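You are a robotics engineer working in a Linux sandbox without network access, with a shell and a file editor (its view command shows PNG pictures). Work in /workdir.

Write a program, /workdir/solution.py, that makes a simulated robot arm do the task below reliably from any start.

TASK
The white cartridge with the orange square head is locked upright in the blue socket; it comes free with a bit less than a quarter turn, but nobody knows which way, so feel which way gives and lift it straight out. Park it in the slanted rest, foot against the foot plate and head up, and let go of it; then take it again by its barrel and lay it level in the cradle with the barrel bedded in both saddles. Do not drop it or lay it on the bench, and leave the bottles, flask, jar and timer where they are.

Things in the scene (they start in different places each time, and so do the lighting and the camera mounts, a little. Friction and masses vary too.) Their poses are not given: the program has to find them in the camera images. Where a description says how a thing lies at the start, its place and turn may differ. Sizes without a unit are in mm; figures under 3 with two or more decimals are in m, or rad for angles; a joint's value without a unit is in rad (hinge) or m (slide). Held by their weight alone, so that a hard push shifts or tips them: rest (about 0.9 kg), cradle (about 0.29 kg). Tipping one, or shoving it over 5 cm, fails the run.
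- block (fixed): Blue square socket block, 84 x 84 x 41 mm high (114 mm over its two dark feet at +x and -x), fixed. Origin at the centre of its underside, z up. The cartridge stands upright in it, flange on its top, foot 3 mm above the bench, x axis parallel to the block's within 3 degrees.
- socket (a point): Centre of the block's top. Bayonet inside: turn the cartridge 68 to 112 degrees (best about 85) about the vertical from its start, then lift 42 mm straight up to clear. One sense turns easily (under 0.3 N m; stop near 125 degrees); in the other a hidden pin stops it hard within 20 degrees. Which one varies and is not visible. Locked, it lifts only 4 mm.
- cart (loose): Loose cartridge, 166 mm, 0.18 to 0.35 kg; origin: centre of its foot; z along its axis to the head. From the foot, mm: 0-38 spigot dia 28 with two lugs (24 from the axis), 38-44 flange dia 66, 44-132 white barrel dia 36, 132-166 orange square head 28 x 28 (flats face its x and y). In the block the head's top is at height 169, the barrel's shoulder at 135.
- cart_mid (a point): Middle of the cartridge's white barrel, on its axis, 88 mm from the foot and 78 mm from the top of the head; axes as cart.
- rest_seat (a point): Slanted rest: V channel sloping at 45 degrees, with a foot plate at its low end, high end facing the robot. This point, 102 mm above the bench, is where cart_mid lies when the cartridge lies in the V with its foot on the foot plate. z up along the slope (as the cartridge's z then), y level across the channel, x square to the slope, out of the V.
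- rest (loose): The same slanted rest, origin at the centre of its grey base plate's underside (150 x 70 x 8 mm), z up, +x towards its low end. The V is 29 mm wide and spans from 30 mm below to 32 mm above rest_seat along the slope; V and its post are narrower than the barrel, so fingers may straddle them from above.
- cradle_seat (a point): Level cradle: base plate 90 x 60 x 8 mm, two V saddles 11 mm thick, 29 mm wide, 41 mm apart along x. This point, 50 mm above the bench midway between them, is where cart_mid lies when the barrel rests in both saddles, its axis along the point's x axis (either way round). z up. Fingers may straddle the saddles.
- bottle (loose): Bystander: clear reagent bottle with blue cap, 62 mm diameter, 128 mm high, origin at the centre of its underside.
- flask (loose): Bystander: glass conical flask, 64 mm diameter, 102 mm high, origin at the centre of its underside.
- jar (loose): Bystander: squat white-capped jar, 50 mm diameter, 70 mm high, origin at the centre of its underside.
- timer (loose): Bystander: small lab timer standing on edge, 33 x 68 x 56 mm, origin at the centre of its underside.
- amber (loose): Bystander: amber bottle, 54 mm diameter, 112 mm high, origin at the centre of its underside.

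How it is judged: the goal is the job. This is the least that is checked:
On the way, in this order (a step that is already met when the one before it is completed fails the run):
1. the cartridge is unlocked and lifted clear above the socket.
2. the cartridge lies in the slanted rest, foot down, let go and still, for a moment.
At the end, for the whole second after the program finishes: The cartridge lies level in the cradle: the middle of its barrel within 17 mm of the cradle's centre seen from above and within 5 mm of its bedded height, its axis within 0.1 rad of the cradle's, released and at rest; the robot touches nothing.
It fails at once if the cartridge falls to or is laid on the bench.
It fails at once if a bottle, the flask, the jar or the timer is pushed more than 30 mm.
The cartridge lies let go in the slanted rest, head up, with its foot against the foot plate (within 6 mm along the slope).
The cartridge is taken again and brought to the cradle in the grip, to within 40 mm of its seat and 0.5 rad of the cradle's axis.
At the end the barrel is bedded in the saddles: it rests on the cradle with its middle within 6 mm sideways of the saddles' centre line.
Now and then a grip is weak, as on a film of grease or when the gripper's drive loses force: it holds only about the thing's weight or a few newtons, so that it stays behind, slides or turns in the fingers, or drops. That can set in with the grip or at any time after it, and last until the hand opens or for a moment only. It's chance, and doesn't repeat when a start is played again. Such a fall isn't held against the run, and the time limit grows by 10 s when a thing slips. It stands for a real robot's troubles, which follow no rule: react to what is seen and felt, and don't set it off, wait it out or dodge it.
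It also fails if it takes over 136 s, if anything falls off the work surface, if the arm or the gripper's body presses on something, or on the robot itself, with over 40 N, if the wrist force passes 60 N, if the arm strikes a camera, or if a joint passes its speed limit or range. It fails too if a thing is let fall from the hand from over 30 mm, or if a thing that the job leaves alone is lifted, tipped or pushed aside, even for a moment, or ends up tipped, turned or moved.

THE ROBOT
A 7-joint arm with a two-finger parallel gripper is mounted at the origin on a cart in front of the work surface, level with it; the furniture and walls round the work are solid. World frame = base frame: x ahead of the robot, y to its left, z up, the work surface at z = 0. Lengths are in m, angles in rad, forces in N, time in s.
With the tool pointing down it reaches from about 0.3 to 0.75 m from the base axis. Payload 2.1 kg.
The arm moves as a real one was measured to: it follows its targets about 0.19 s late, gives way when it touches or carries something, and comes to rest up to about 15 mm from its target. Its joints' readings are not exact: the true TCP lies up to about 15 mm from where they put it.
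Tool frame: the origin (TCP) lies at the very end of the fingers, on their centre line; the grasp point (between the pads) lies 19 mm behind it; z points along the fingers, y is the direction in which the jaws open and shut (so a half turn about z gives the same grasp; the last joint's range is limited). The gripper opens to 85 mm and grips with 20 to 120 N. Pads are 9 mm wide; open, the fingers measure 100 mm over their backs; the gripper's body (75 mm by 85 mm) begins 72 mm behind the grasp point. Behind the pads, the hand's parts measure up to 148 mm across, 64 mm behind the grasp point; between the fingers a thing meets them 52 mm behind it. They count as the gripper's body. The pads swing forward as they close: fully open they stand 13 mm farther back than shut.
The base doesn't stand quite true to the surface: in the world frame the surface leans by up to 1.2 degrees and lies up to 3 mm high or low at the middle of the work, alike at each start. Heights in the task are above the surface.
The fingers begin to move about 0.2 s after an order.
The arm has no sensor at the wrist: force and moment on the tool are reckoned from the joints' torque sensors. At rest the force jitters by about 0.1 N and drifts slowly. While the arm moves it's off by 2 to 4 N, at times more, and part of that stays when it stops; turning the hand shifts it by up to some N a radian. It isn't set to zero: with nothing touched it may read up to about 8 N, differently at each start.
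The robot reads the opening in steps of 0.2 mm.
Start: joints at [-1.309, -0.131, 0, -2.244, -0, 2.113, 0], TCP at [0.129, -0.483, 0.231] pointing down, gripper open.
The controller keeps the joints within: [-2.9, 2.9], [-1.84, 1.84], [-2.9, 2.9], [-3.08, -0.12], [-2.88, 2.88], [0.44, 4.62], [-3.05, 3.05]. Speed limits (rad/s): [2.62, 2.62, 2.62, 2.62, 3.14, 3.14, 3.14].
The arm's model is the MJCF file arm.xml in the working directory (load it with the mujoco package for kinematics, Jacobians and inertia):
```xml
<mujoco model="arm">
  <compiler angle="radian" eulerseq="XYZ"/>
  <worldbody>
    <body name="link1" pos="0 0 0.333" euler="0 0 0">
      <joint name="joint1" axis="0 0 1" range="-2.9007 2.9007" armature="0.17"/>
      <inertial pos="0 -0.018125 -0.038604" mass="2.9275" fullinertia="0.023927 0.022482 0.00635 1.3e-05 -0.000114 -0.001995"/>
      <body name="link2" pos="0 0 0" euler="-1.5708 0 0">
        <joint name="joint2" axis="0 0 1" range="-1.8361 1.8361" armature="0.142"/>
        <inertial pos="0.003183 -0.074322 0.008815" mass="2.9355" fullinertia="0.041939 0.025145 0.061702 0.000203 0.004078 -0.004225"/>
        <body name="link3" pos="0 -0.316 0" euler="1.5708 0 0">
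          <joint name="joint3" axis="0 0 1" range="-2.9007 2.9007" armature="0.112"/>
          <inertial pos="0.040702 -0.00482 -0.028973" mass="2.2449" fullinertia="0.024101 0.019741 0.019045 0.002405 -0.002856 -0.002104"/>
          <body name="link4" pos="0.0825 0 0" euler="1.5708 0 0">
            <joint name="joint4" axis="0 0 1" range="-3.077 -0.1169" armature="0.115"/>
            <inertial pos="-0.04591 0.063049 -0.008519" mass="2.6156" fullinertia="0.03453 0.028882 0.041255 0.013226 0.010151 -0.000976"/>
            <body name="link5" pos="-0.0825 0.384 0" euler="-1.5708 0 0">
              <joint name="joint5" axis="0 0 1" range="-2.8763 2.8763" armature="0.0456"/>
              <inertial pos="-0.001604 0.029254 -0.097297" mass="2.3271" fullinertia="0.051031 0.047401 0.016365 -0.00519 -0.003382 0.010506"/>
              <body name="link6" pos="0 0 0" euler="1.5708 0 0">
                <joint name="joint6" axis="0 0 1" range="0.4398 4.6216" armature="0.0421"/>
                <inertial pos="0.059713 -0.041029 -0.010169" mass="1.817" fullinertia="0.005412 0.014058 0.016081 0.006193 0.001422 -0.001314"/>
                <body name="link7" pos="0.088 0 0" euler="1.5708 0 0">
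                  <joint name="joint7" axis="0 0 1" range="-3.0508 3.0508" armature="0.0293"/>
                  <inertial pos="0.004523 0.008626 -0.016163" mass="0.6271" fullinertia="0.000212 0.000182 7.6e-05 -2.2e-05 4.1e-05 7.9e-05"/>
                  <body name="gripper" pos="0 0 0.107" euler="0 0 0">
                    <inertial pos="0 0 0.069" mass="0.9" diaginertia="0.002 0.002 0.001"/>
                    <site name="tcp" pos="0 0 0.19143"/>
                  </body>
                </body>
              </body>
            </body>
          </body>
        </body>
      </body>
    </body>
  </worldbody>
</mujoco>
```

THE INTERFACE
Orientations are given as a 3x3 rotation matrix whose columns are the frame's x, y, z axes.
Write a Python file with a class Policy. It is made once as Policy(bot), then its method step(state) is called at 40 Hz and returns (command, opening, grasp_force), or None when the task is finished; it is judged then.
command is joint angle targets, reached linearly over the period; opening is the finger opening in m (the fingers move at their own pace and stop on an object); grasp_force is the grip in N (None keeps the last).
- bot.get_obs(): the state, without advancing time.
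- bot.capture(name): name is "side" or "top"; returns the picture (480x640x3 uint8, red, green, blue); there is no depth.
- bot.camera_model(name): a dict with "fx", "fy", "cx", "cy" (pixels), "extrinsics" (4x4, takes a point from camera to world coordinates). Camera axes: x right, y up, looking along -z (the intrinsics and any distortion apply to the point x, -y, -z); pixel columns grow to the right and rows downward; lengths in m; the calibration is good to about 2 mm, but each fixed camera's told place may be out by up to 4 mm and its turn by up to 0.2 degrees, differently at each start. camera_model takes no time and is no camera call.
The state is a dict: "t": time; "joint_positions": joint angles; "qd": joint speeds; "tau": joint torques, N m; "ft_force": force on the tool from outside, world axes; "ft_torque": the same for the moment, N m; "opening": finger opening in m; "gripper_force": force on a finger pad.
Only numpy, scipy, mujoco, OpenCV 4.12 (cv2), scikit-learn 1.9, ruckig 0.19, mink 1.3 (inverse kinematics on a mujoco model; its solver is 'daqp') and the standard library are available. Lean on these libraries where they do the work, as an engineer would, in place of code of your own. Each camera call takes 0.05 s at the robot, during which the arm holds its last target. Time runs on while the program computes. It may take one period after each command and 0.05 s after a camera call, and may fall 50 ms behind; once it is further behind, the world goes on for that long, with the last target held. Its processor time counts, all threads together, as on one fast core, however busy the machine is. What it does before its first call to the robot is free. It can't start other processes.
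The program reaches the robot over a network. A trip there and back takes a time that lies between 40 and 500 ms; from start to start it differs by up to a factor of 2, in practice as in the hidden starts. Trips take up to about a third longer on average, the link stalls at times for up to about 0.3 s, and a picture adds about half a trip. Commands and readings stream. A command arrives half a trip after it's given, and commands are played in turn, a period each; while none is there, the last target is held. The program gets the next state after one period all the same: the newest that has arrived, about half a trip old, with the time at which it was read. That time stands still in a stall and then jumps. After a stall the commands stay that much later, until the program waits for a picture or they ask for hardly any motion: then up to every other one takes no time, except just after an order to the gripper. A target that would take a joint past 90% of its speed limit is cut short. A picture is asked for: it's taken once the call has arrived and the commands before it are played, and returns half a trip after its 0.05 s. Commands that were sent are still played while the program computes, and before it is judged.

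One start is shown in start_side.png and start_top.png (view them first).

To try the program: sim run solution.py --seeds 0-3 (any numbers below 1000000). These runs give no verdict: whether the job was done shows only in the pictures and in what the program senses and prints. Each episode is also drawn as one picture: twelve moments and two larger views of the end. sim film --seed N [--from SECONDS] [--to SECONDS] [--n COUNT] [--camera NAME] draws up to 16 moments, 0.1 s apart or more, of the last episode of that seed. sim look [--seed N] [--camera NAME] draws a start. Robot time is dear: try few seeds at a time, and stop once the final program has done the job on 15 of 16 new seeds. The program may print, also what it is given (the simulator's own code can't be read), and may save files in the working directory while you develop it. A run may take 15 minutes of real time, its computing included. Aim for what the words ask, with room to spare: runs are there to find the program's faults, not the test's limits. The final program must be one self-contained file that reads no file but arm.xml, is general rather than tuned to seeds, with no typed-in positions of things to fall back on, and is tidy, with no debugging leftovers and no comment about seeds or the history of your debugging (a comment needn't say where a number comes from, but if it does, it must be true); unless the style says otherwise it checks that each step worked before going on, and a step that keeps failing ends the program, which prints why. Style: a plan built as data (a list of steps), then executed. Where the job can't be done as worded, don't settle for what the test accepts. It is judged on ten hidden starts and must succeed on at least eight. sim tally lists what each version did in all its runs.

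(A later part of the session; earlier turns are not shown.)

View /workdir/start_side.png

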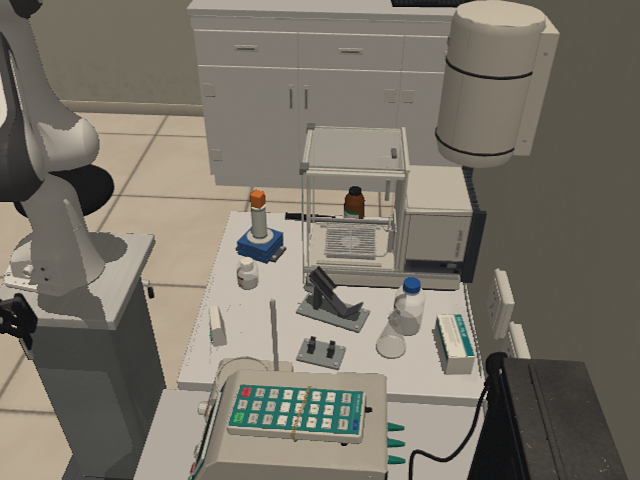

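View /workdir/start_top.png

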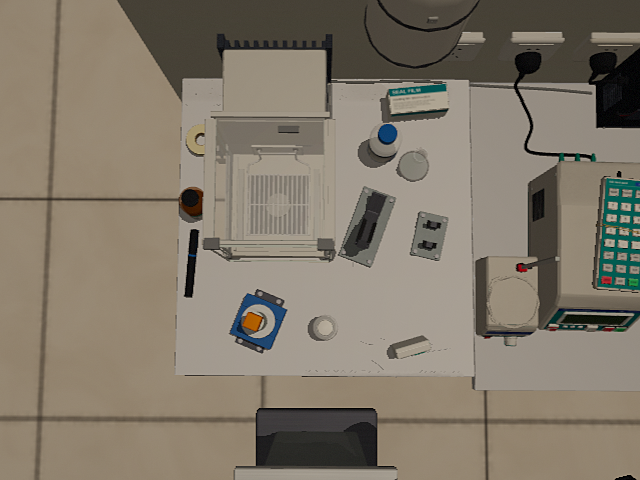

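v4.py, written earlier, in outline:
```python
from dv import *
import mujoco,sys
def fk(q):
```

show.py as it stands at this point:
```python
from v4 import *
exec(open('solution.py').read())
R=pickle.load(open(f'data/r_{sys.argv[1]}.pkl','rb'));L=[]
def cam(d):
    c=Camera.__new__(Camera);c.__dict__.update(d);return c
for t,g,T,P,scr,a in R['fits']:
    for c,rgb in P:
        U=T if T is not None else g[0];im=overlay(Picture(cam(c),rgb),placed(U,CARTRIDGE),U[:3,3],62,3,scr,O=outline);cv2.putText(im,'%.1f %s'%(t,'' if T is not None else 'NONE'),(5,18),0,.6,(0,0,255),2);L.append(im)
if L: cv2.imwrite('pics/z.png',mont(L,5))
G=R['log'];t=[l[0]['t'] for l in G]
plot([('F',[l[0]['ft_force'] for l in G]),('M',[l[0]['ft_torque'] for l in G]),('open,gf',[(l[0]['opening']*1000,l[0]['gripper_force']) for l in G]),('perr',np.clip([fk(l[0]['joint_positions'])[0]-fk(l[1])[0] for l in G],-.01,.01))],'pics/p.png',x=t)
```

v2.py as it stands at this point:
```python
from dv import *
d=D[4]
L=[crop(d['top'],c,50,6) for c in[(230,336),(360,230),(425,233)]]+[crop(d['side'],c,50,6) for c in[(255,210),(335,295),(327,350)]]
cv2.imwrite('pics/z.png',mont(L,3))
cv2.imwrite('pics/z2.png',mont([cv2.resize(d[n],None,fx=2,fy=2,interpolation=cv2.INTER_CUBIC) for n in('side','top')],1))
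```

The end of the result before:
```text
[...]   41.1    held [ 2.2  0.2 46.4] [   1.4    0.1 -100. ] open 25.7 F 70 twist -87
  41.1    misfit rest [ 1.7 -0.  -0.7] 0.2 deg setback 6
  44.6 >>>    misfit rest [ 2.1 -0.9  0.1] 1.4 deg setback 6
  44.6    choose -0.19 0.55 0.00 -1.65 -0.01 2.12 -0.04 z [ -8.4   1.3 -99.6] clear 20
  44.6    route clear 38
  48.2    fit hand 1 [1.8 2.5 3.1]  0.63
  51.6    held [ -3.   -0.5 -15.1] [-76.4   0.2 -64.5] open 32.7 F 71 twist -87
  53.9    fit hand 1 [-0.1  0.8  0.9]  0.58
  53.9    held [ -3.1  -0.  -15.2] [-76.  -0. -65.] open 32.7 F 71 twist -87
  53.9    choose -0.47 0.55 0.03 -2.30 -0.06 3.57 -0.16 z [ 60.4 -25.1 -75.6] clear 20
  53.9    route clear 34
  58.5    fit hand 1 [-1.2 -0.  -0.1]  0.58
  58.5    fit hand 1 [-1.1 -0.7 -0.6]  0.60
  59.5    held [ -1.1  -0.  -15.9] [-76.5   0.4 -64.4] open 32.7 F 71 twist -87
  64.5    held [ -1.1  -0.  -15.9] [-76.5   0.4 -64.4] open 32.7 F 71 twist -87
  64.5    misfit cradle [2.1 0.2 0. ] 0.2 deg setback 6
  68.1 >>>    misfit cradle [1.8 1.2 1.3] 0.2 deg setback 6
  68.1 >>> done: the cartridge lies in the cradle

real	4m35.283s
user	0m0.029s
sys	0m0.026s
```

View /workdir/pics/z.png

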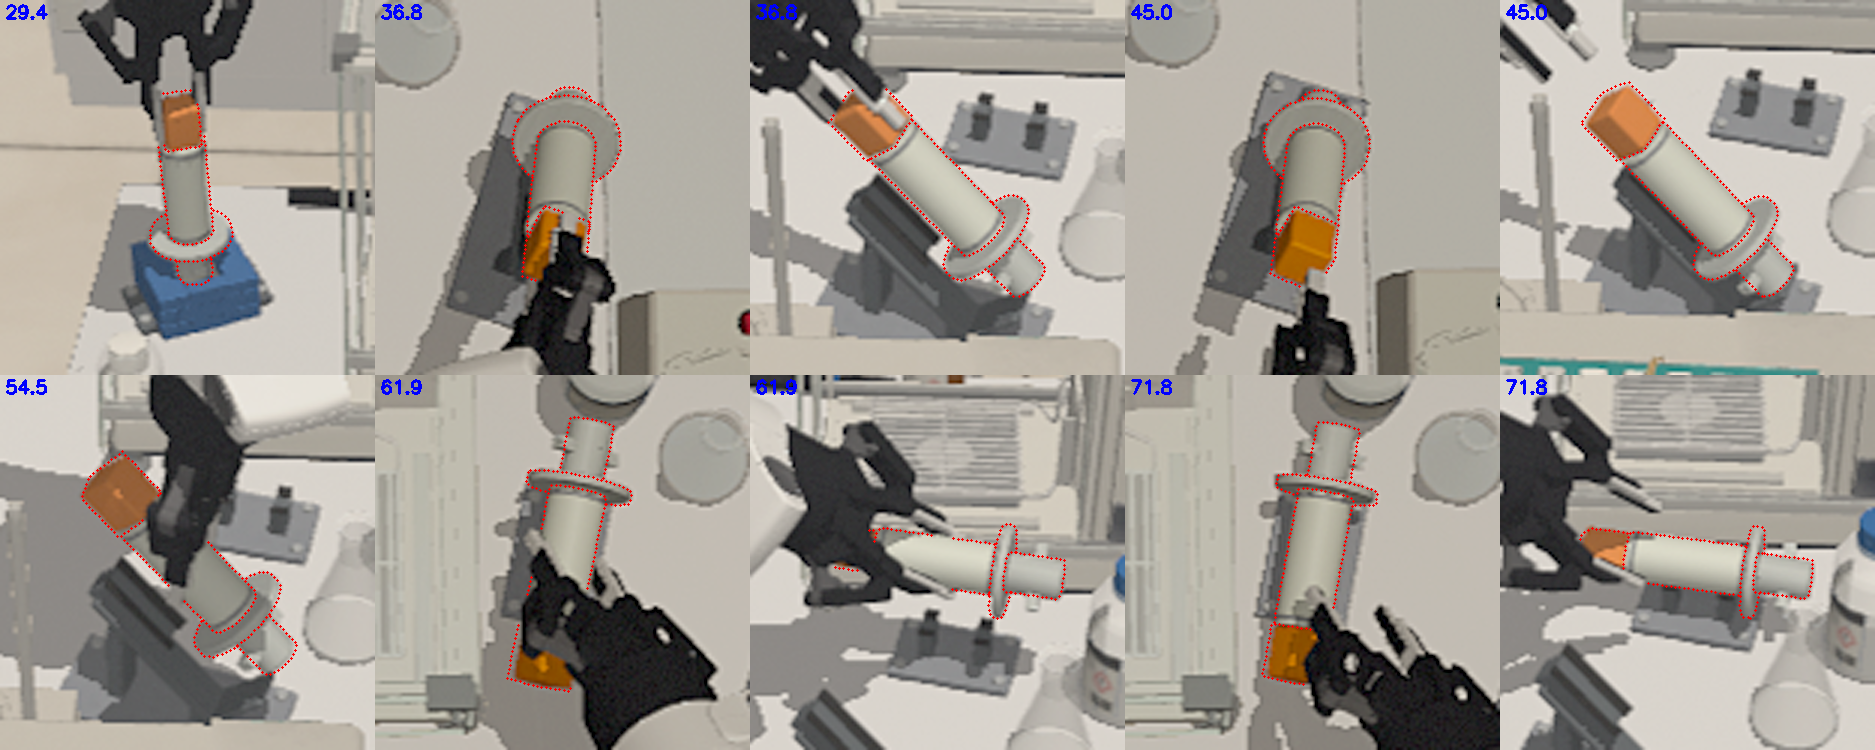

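```bash
cd /workdir; sed -n '/STEP take the head/,/STEP unlock/p;/STEP take the barrel/,/route clear 45/p' data/r_48069.txt; sed -n '/STEP carry to the rest/,/STEP let go/p' data/r_46763.txt; sim film --seed 0 --from 48 --to 58 --n 12 --camera side; cat > pl.py <<'E'
from v4 import *
R=pickle.load(open(f'data/r_{sys.argv[1]}.pkl','rb'));a,b=map(float,sys.argv[2:4])
G=[l for l in R['log'] if a<l[0]['t']<b];t=[l[0]['t'] for l in G]
plot([('F',[l[0]['ft_force'] for l in G]),('open,gf',[(l[0]['opening']*1000,l[0]['gripper_force']) for l in G]),('perr',np.clip([fk(l[0]['joint_positions'])[0]-fk(l[1])[0] for l in G],-.015,.015)),('p',[fk(l[0]['joint_positions'])[0]-fk(G[0][1])[0] for l in G])],sys.argv[4],x=t,H=150,W=1400)
E
python pl.py 48069 47 59 pics/p.png; python pl.py 46763 35 55 pics/p2.png
```

View /workdir/pics/p.png

View /workdir/pics/p2.png

View /workdir/pics/film_25_0.png

```text
   7.4 STEP take the head
   8.0    choose 0.28 -0.07 0.00 -2.42 -0.00 2.35 0.77 z [  -0.   -0. -100.] clear 44
   8.0    route clear 44
  12.4    fit hand 1 [ 2.   0.3 -0. ] [0. 0. 0.] 0.61
  15.1    at rest [-0.4  1.  -1. ] [-0.2  0.  -0. ] W [-2.2  0.6 -2.5  0.   0.5  0.1]
  16.0    at rest [ 1.1 -2.3 -0.1] [-0.1 -0.1 -0.1] W [-2.5  1.3 -2.8  0.2  0.5  0.1]
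  16.8    at rest [ 1.  -1.4  0.3] [ 0.  -0.1 -0.1] W [-2.7  1.4 -3.1  0.2  0.6  0.1]
  17.4    at rest [ 0.4 -0.3  0.2] [ 0. -0.  0.] W [-2.4  0.8 -3.   0.   0.5  0.1]
  18.4    held [ 1.2 -0.  50.6] [  -0.1    0.  -100. ] open 25.5 F 70 twist 0
  18.4 STEP unlock
  44.2 STEP take the barrel
  44.2    choose -0.24 0.63 0.00 -1.52 0.00 2.06 0.05 z [ -8.8   2.7 -99.6] clear 33
  44.2    route clear 44
  48.2    fit hand 1 [3.7 2.2 2.7] [0. 0. 0.] 0.64
  51.0    at rest [-0.7 -4.8 -0.9] [-0.6  0.  -0.1] W [-2.1  0.4 -2.2 -0.   0.3  0.1]
  52.0    at rest [ 1.2  2.4 -0.8] [ 0.2 -0.2 -0.1] W [-2.2 -0.7 -2.9 -0.3  0.3  0.1]
  52.7    at rest [ 1.   2.4 -0.7] [ 0.2 -0.1 -0. ] W [-2.1 -0.7 -3.3 -0.3  0.3  0.1]
  53.4    at rest [-0.1 -0.  -0.1] [ 0.1 -0.  -0. ] W [-2.  -0.  -3.1 -0.2  0.3  0.1]
  56.8 >>> 56.8 s, take the barrel: bad grip: the fingers are 0 mm apart, not 36 mm
  56.8 STEP recover
  57.6    at rest [-0. -0. -0.] [-0.  0. -0.] W [-2.1 -0.  -3.  -0.1  0.3  0.1]
  59.9    route clear 45
  30.0 STEP carry to the rest
  30.0    choose -0.05 0.19 -0.05 -2.64 0.22 3.63 1.49 z [ 68.7 -17.8 -70.4] clear 38
  30.0    route clear 31
  35.1    fit hand 1 [-2.5 -0.2 -0.3] [0. 0. 0.] 0.65
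  35.1    fit hand 1 [ 0.4 -0.7 -0.9] [0. 0. 0.] 0.59
  35.1    fit cart 2 [-0.2 -2.1 -0.3] [-0.5  0.1 -0.5] 0.52
  35.1    fit cart 2 [-0.  -0.2  0. ] [ 0. -0.  0.] 0.50
  35.1    head agreement 0.89
  36.0    held [ 1.8 -0.  47.6] [  -1.     0.1 -100. ] open 25.7 F 69 twist -87
  36.0 STEP set down in the rest
  37.8    at rest [ 7.9 -3.3 15.7] [-0.7 -1.8  0.1] W [ 0.5 -1.   0.7 -0.1  0.1 -0. ]
  38.5    at rest [ 7.7 -3.2 15.3] [-0.5 -1.8  0. ] W [ 0.7 -1.5  2.8 -0.3 -0.5 -0.1]
  39.1    at rest [ 7.8 -3.1 15.3] [-0.5 -1.8 -0. ] W [ 0.7 -1.7  2.8 -0.4 -0.5 -0.2]
  39.6    at rest [ 7.8 -3.  15.3] [-0.4 -1.8 -0.1] W [ 0.7 -2.1  2.7 -0.5 -0.5 -0.3]
  41.7    at rest [ 8.2 -0.4  8.7] [-0.1 -1.1 -0. ] W [ 2.9 -1.7  1.3 -0.4 -0.8 -0.1]
  41.7 >>> 41.7 s, set down in the rest: the cartridge does not go down into the rest
  41.7 STEP recover
  42.4    at rest [ 0.3 -0.1  0.4] [-0.  -0.1  0. ] W [ 0.4 -1.2 -0.8 -0.1  0.3 -0.1]
  44.6    fit hand 1 [-0.4 -0.  -0. ] [0. 0. 0.] 0.64
  44.6    fit hand 1 [1.4 0.1 0. ] [0. 0. 0.] 0.59
  44.6    fit cart 2 [-0.7 -0.6  0.4] [0.1 0.1 0.1] 0.50
  44.6    fit cart 2 [0.  0.2 0. ] [ 0.1 -0.   0.1] 0.48
  44.6    head agreement 0.97
  44.6    held [ 2.4  0.1 46.8] [  -0.5   -0.3 -100. ] open 25.7 F 70 twist -87
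  44.6 STEP carry to the rest
  44.6    choose -0.06 0.19 -0.04 -2.64 0.19 3.62 1.45 z [ 68.8 -17.  -70.5] clear 37
  44.6    route clear 30
  48.2    fit hand 1 [-0.7  0.  -0.1] [0. 0. 0.] 0.61
  48.2    fit hand 1 [ 1.  -0.5 -0.6] [0. 0. 0.] 0.58
  48.2    fit cart 2 [ 0.4  0.2 -0.2] [-0.1  0.  -0.1] 0.49
  48.2    fit cart 2 [-0.2  0.   0.2] [-0.2  0.  -0.2] 0.48
  48.2    head agreement 0.99
  49.1    held [ 2.1 -0.1 46.9] [  -1.2   -0.1 -100. ] open 25.7 F 70 twist -87
  49.1 STEP set down in the rest
  50.8    at rest [-0.9 -0.6 -1.9] [-0.2  0.4  0.2] W [-0.2 -0.6 -4.   0.3  1.4  0. ]
  51.6    at rest [-0.1 -0.1 -0.5] [-0.1  0.1  0.1] W [ 0.  -0.6 -4.   0.3  1.4  0. ]
  53.7    at rest [ 0.4 -0.2  3.1] [-0.1 -0.2  0.1] W [-1.1 -0.5 -1.1  0.2  0.8  0. ]
  53.7    held [ 2.1 -0.1 46.9] [  -1.2   -0.1 -100. ] open 25.7 F 70 twist -87
  53.7    misfit rest [ 1.7 -0.1 -0.1] 0.2 deg setback 6
  53.7 STEP let go in the rest
picture: /workdir/pics/part_0_0.png
```

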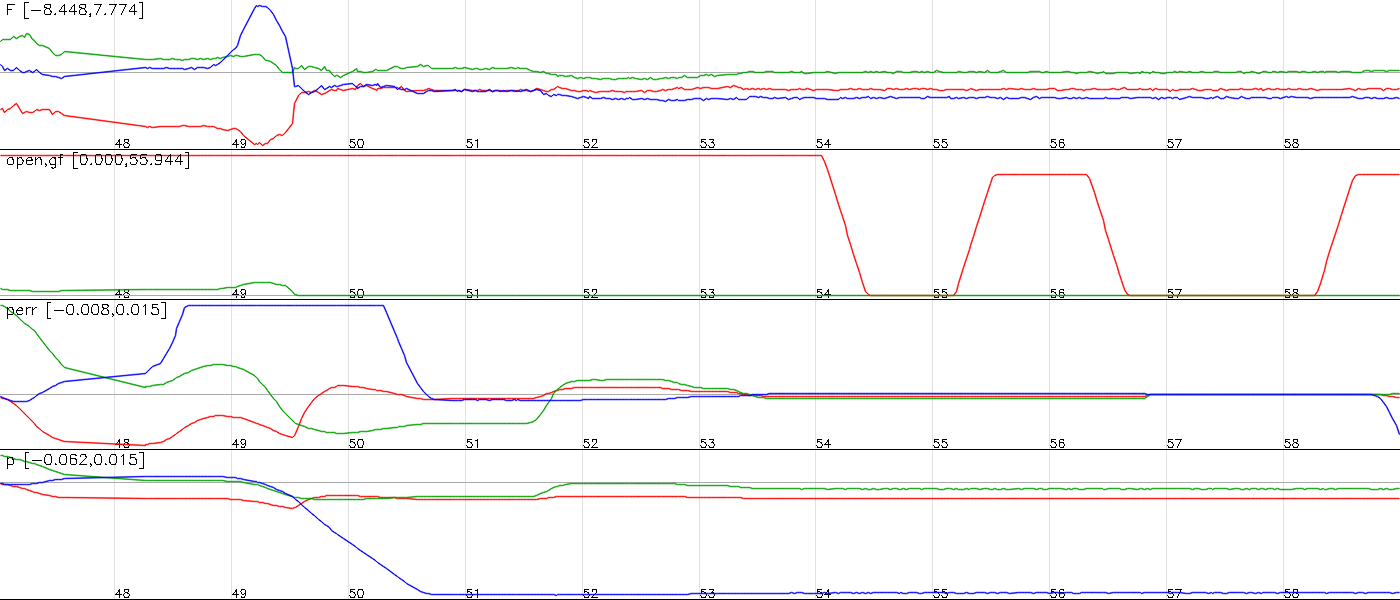

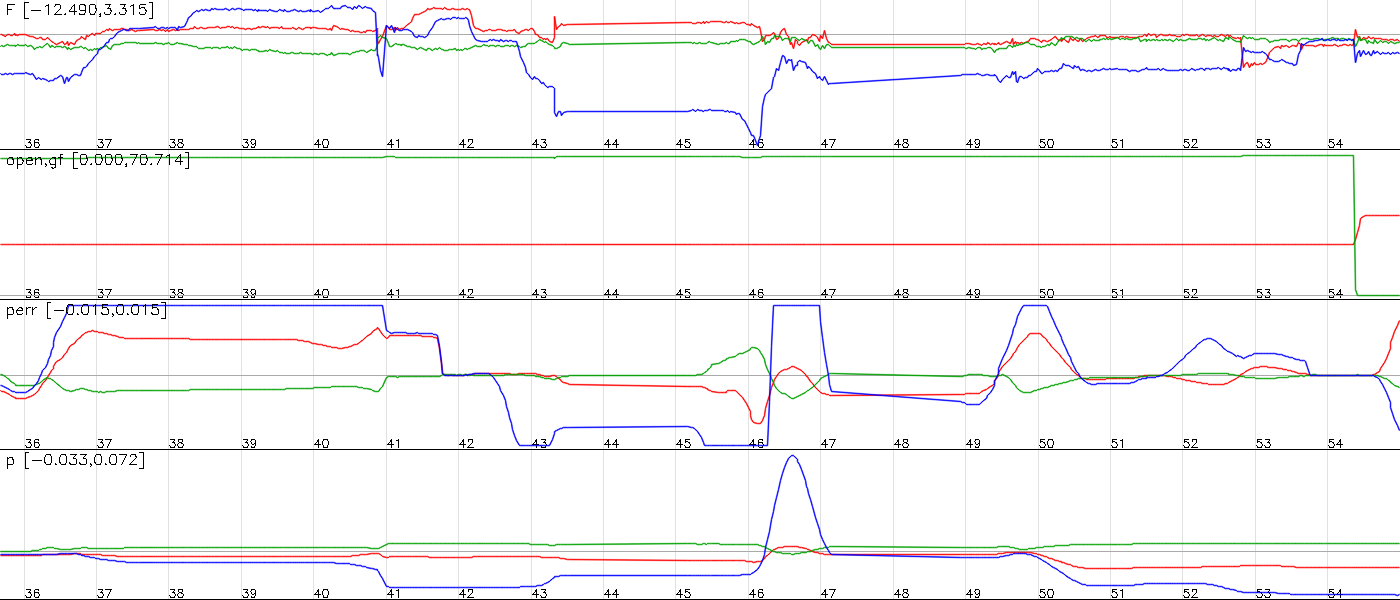

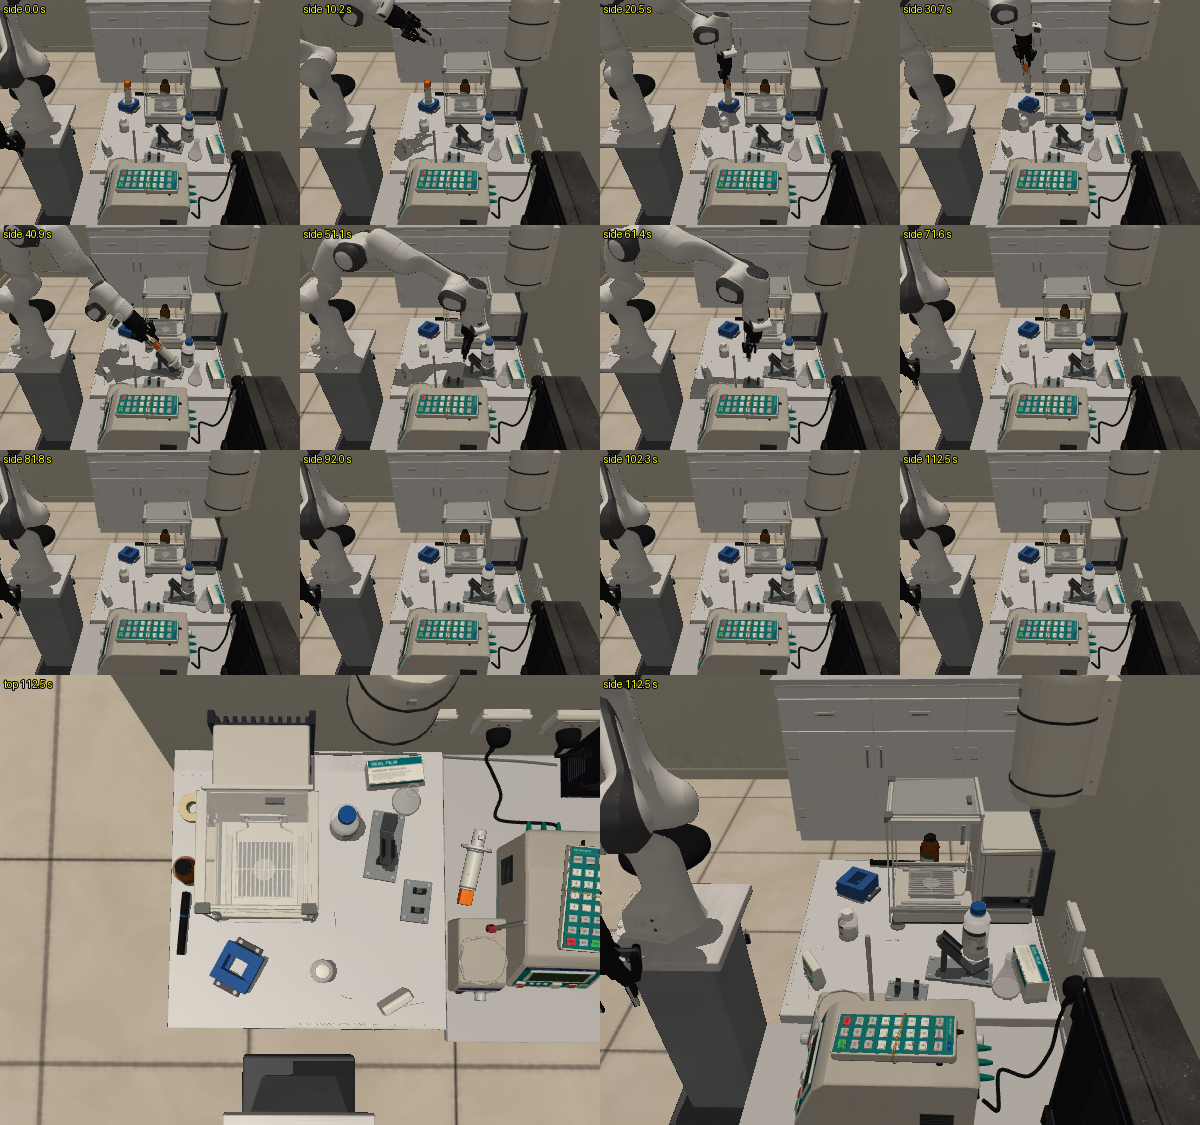

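```bash
cd /workdir; sim film --seed 0 --from 44.5 --to 50 --n 12 --camera side; cat > sp.py <<'E'
from v4 import *
R=pickle.load(open(f'data/r_{sys.argv[1]}.pkl','rb'));a,b=map(float,sys.argv[2:4]);exec(open('solution.py').read());L=[]
for st,n,rgb,T in R['pics']:
    if a<st['t']<b:
        C=Camera.__new__(Camera);C.__dict__.update(R['cams'][n]);im=cv2.resize(crop(rgb,C.project(apply(T,(0,0,float(sys.argv[4])))),60,1),None,fx=5,fy=5,interpolation=cv2.INTER_CUBIC);cv2.putText(im,'%.1f'%st['t'],(5,18),0,.6,(0,0,255),2);L.append(im)
cv2.imwrite('pics/z.png',mont(L,3))
E
python sp.py 46763 33 50 .06; ls pics | grep part
```

View /workdir/pics/z.png

View /workdir/pics/part_0_1.png

```text
picture: /workdir/pics/part_1_0.png
part_0_0.png
part_1_0.png
```

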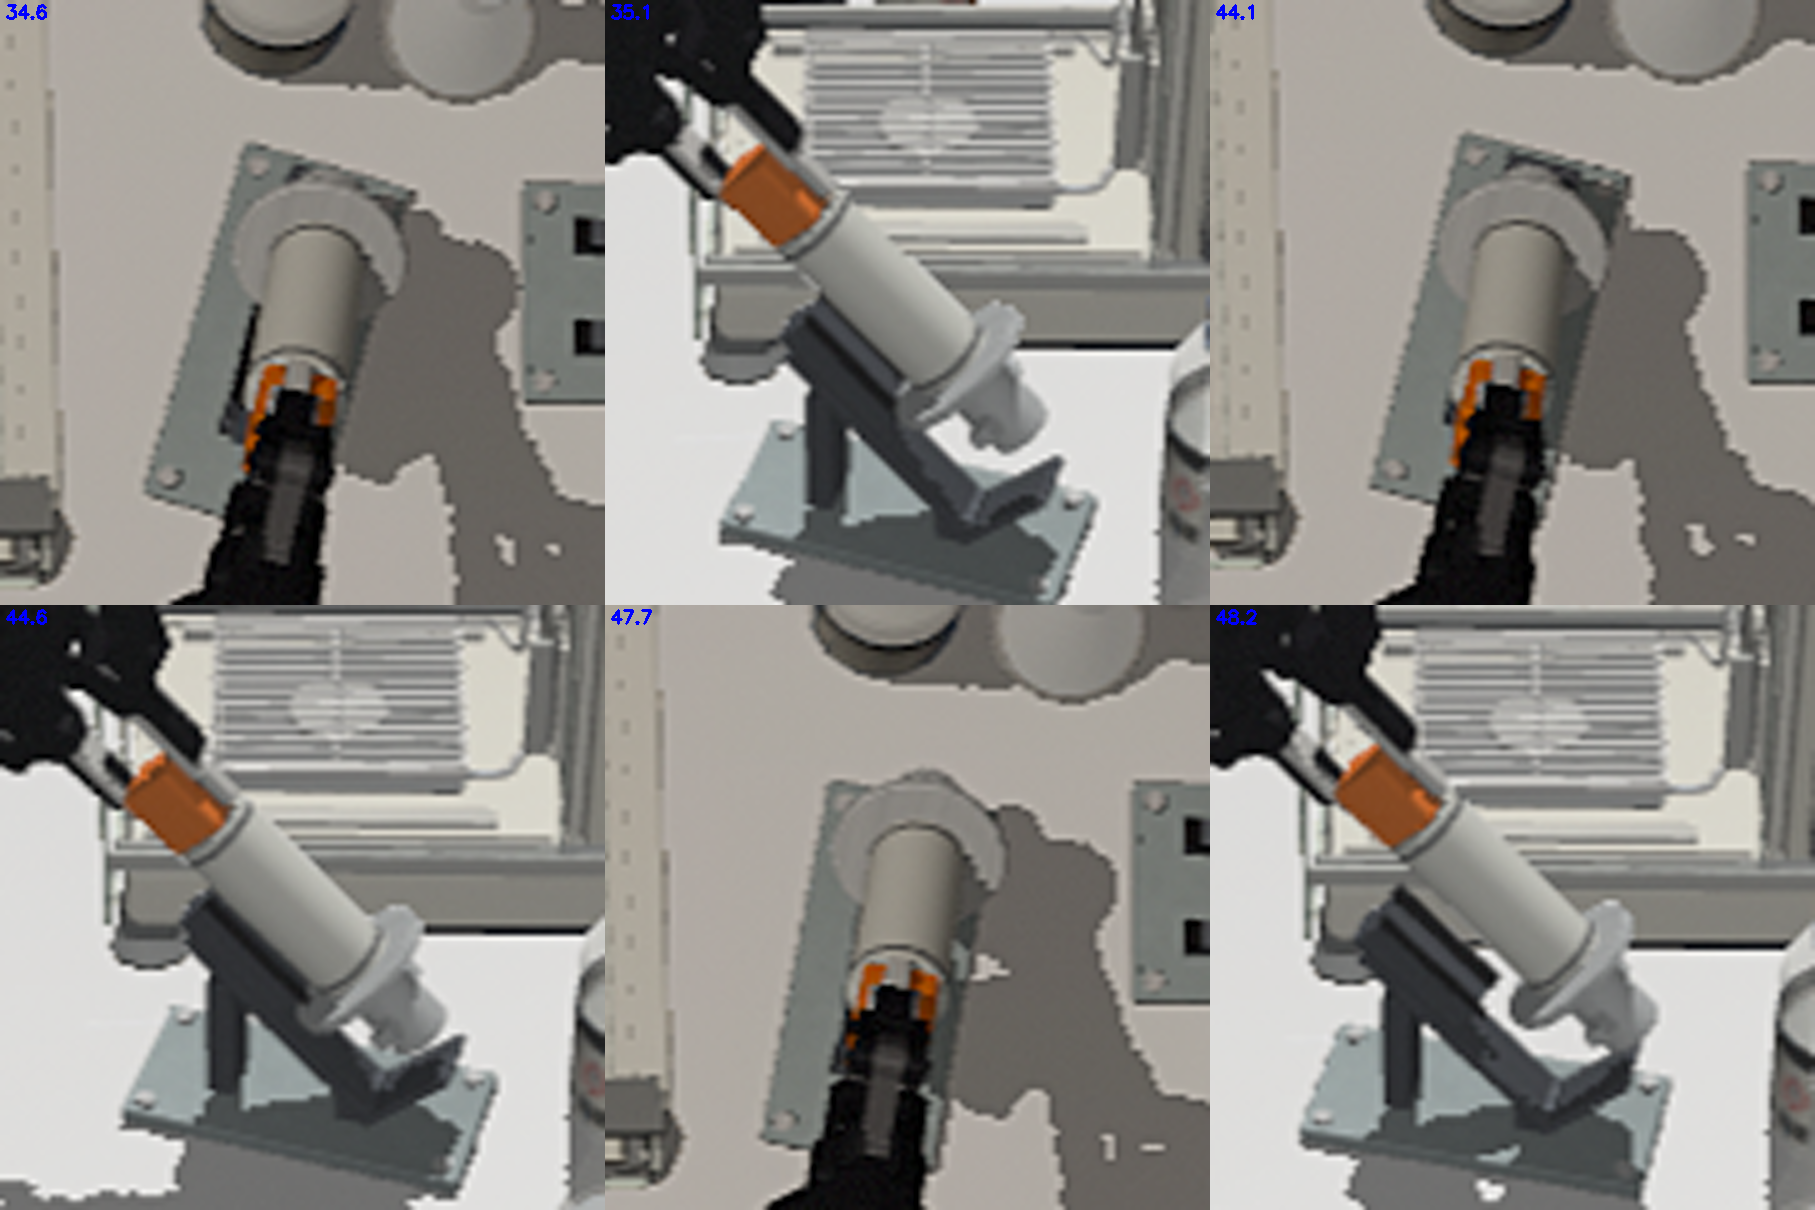

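```text
The path /workdir/pics/part_0_1.png does not exist. Please provide a valid path.
```

View /workdir/pics/part_1_0.png

```bash
cd /workdir; python pl.py 48069 43 50 pics/p.png; python pl.py 46763 29.5 38 pics/p2.png; python -c "
import cv2,numpy as np;cv2.imwrite('pics/p.png',np.vstack([cv2.imread('pics/p.png'),cv2.imread('pics/p2.png')]))"
```

View /workdir/pics/p.png

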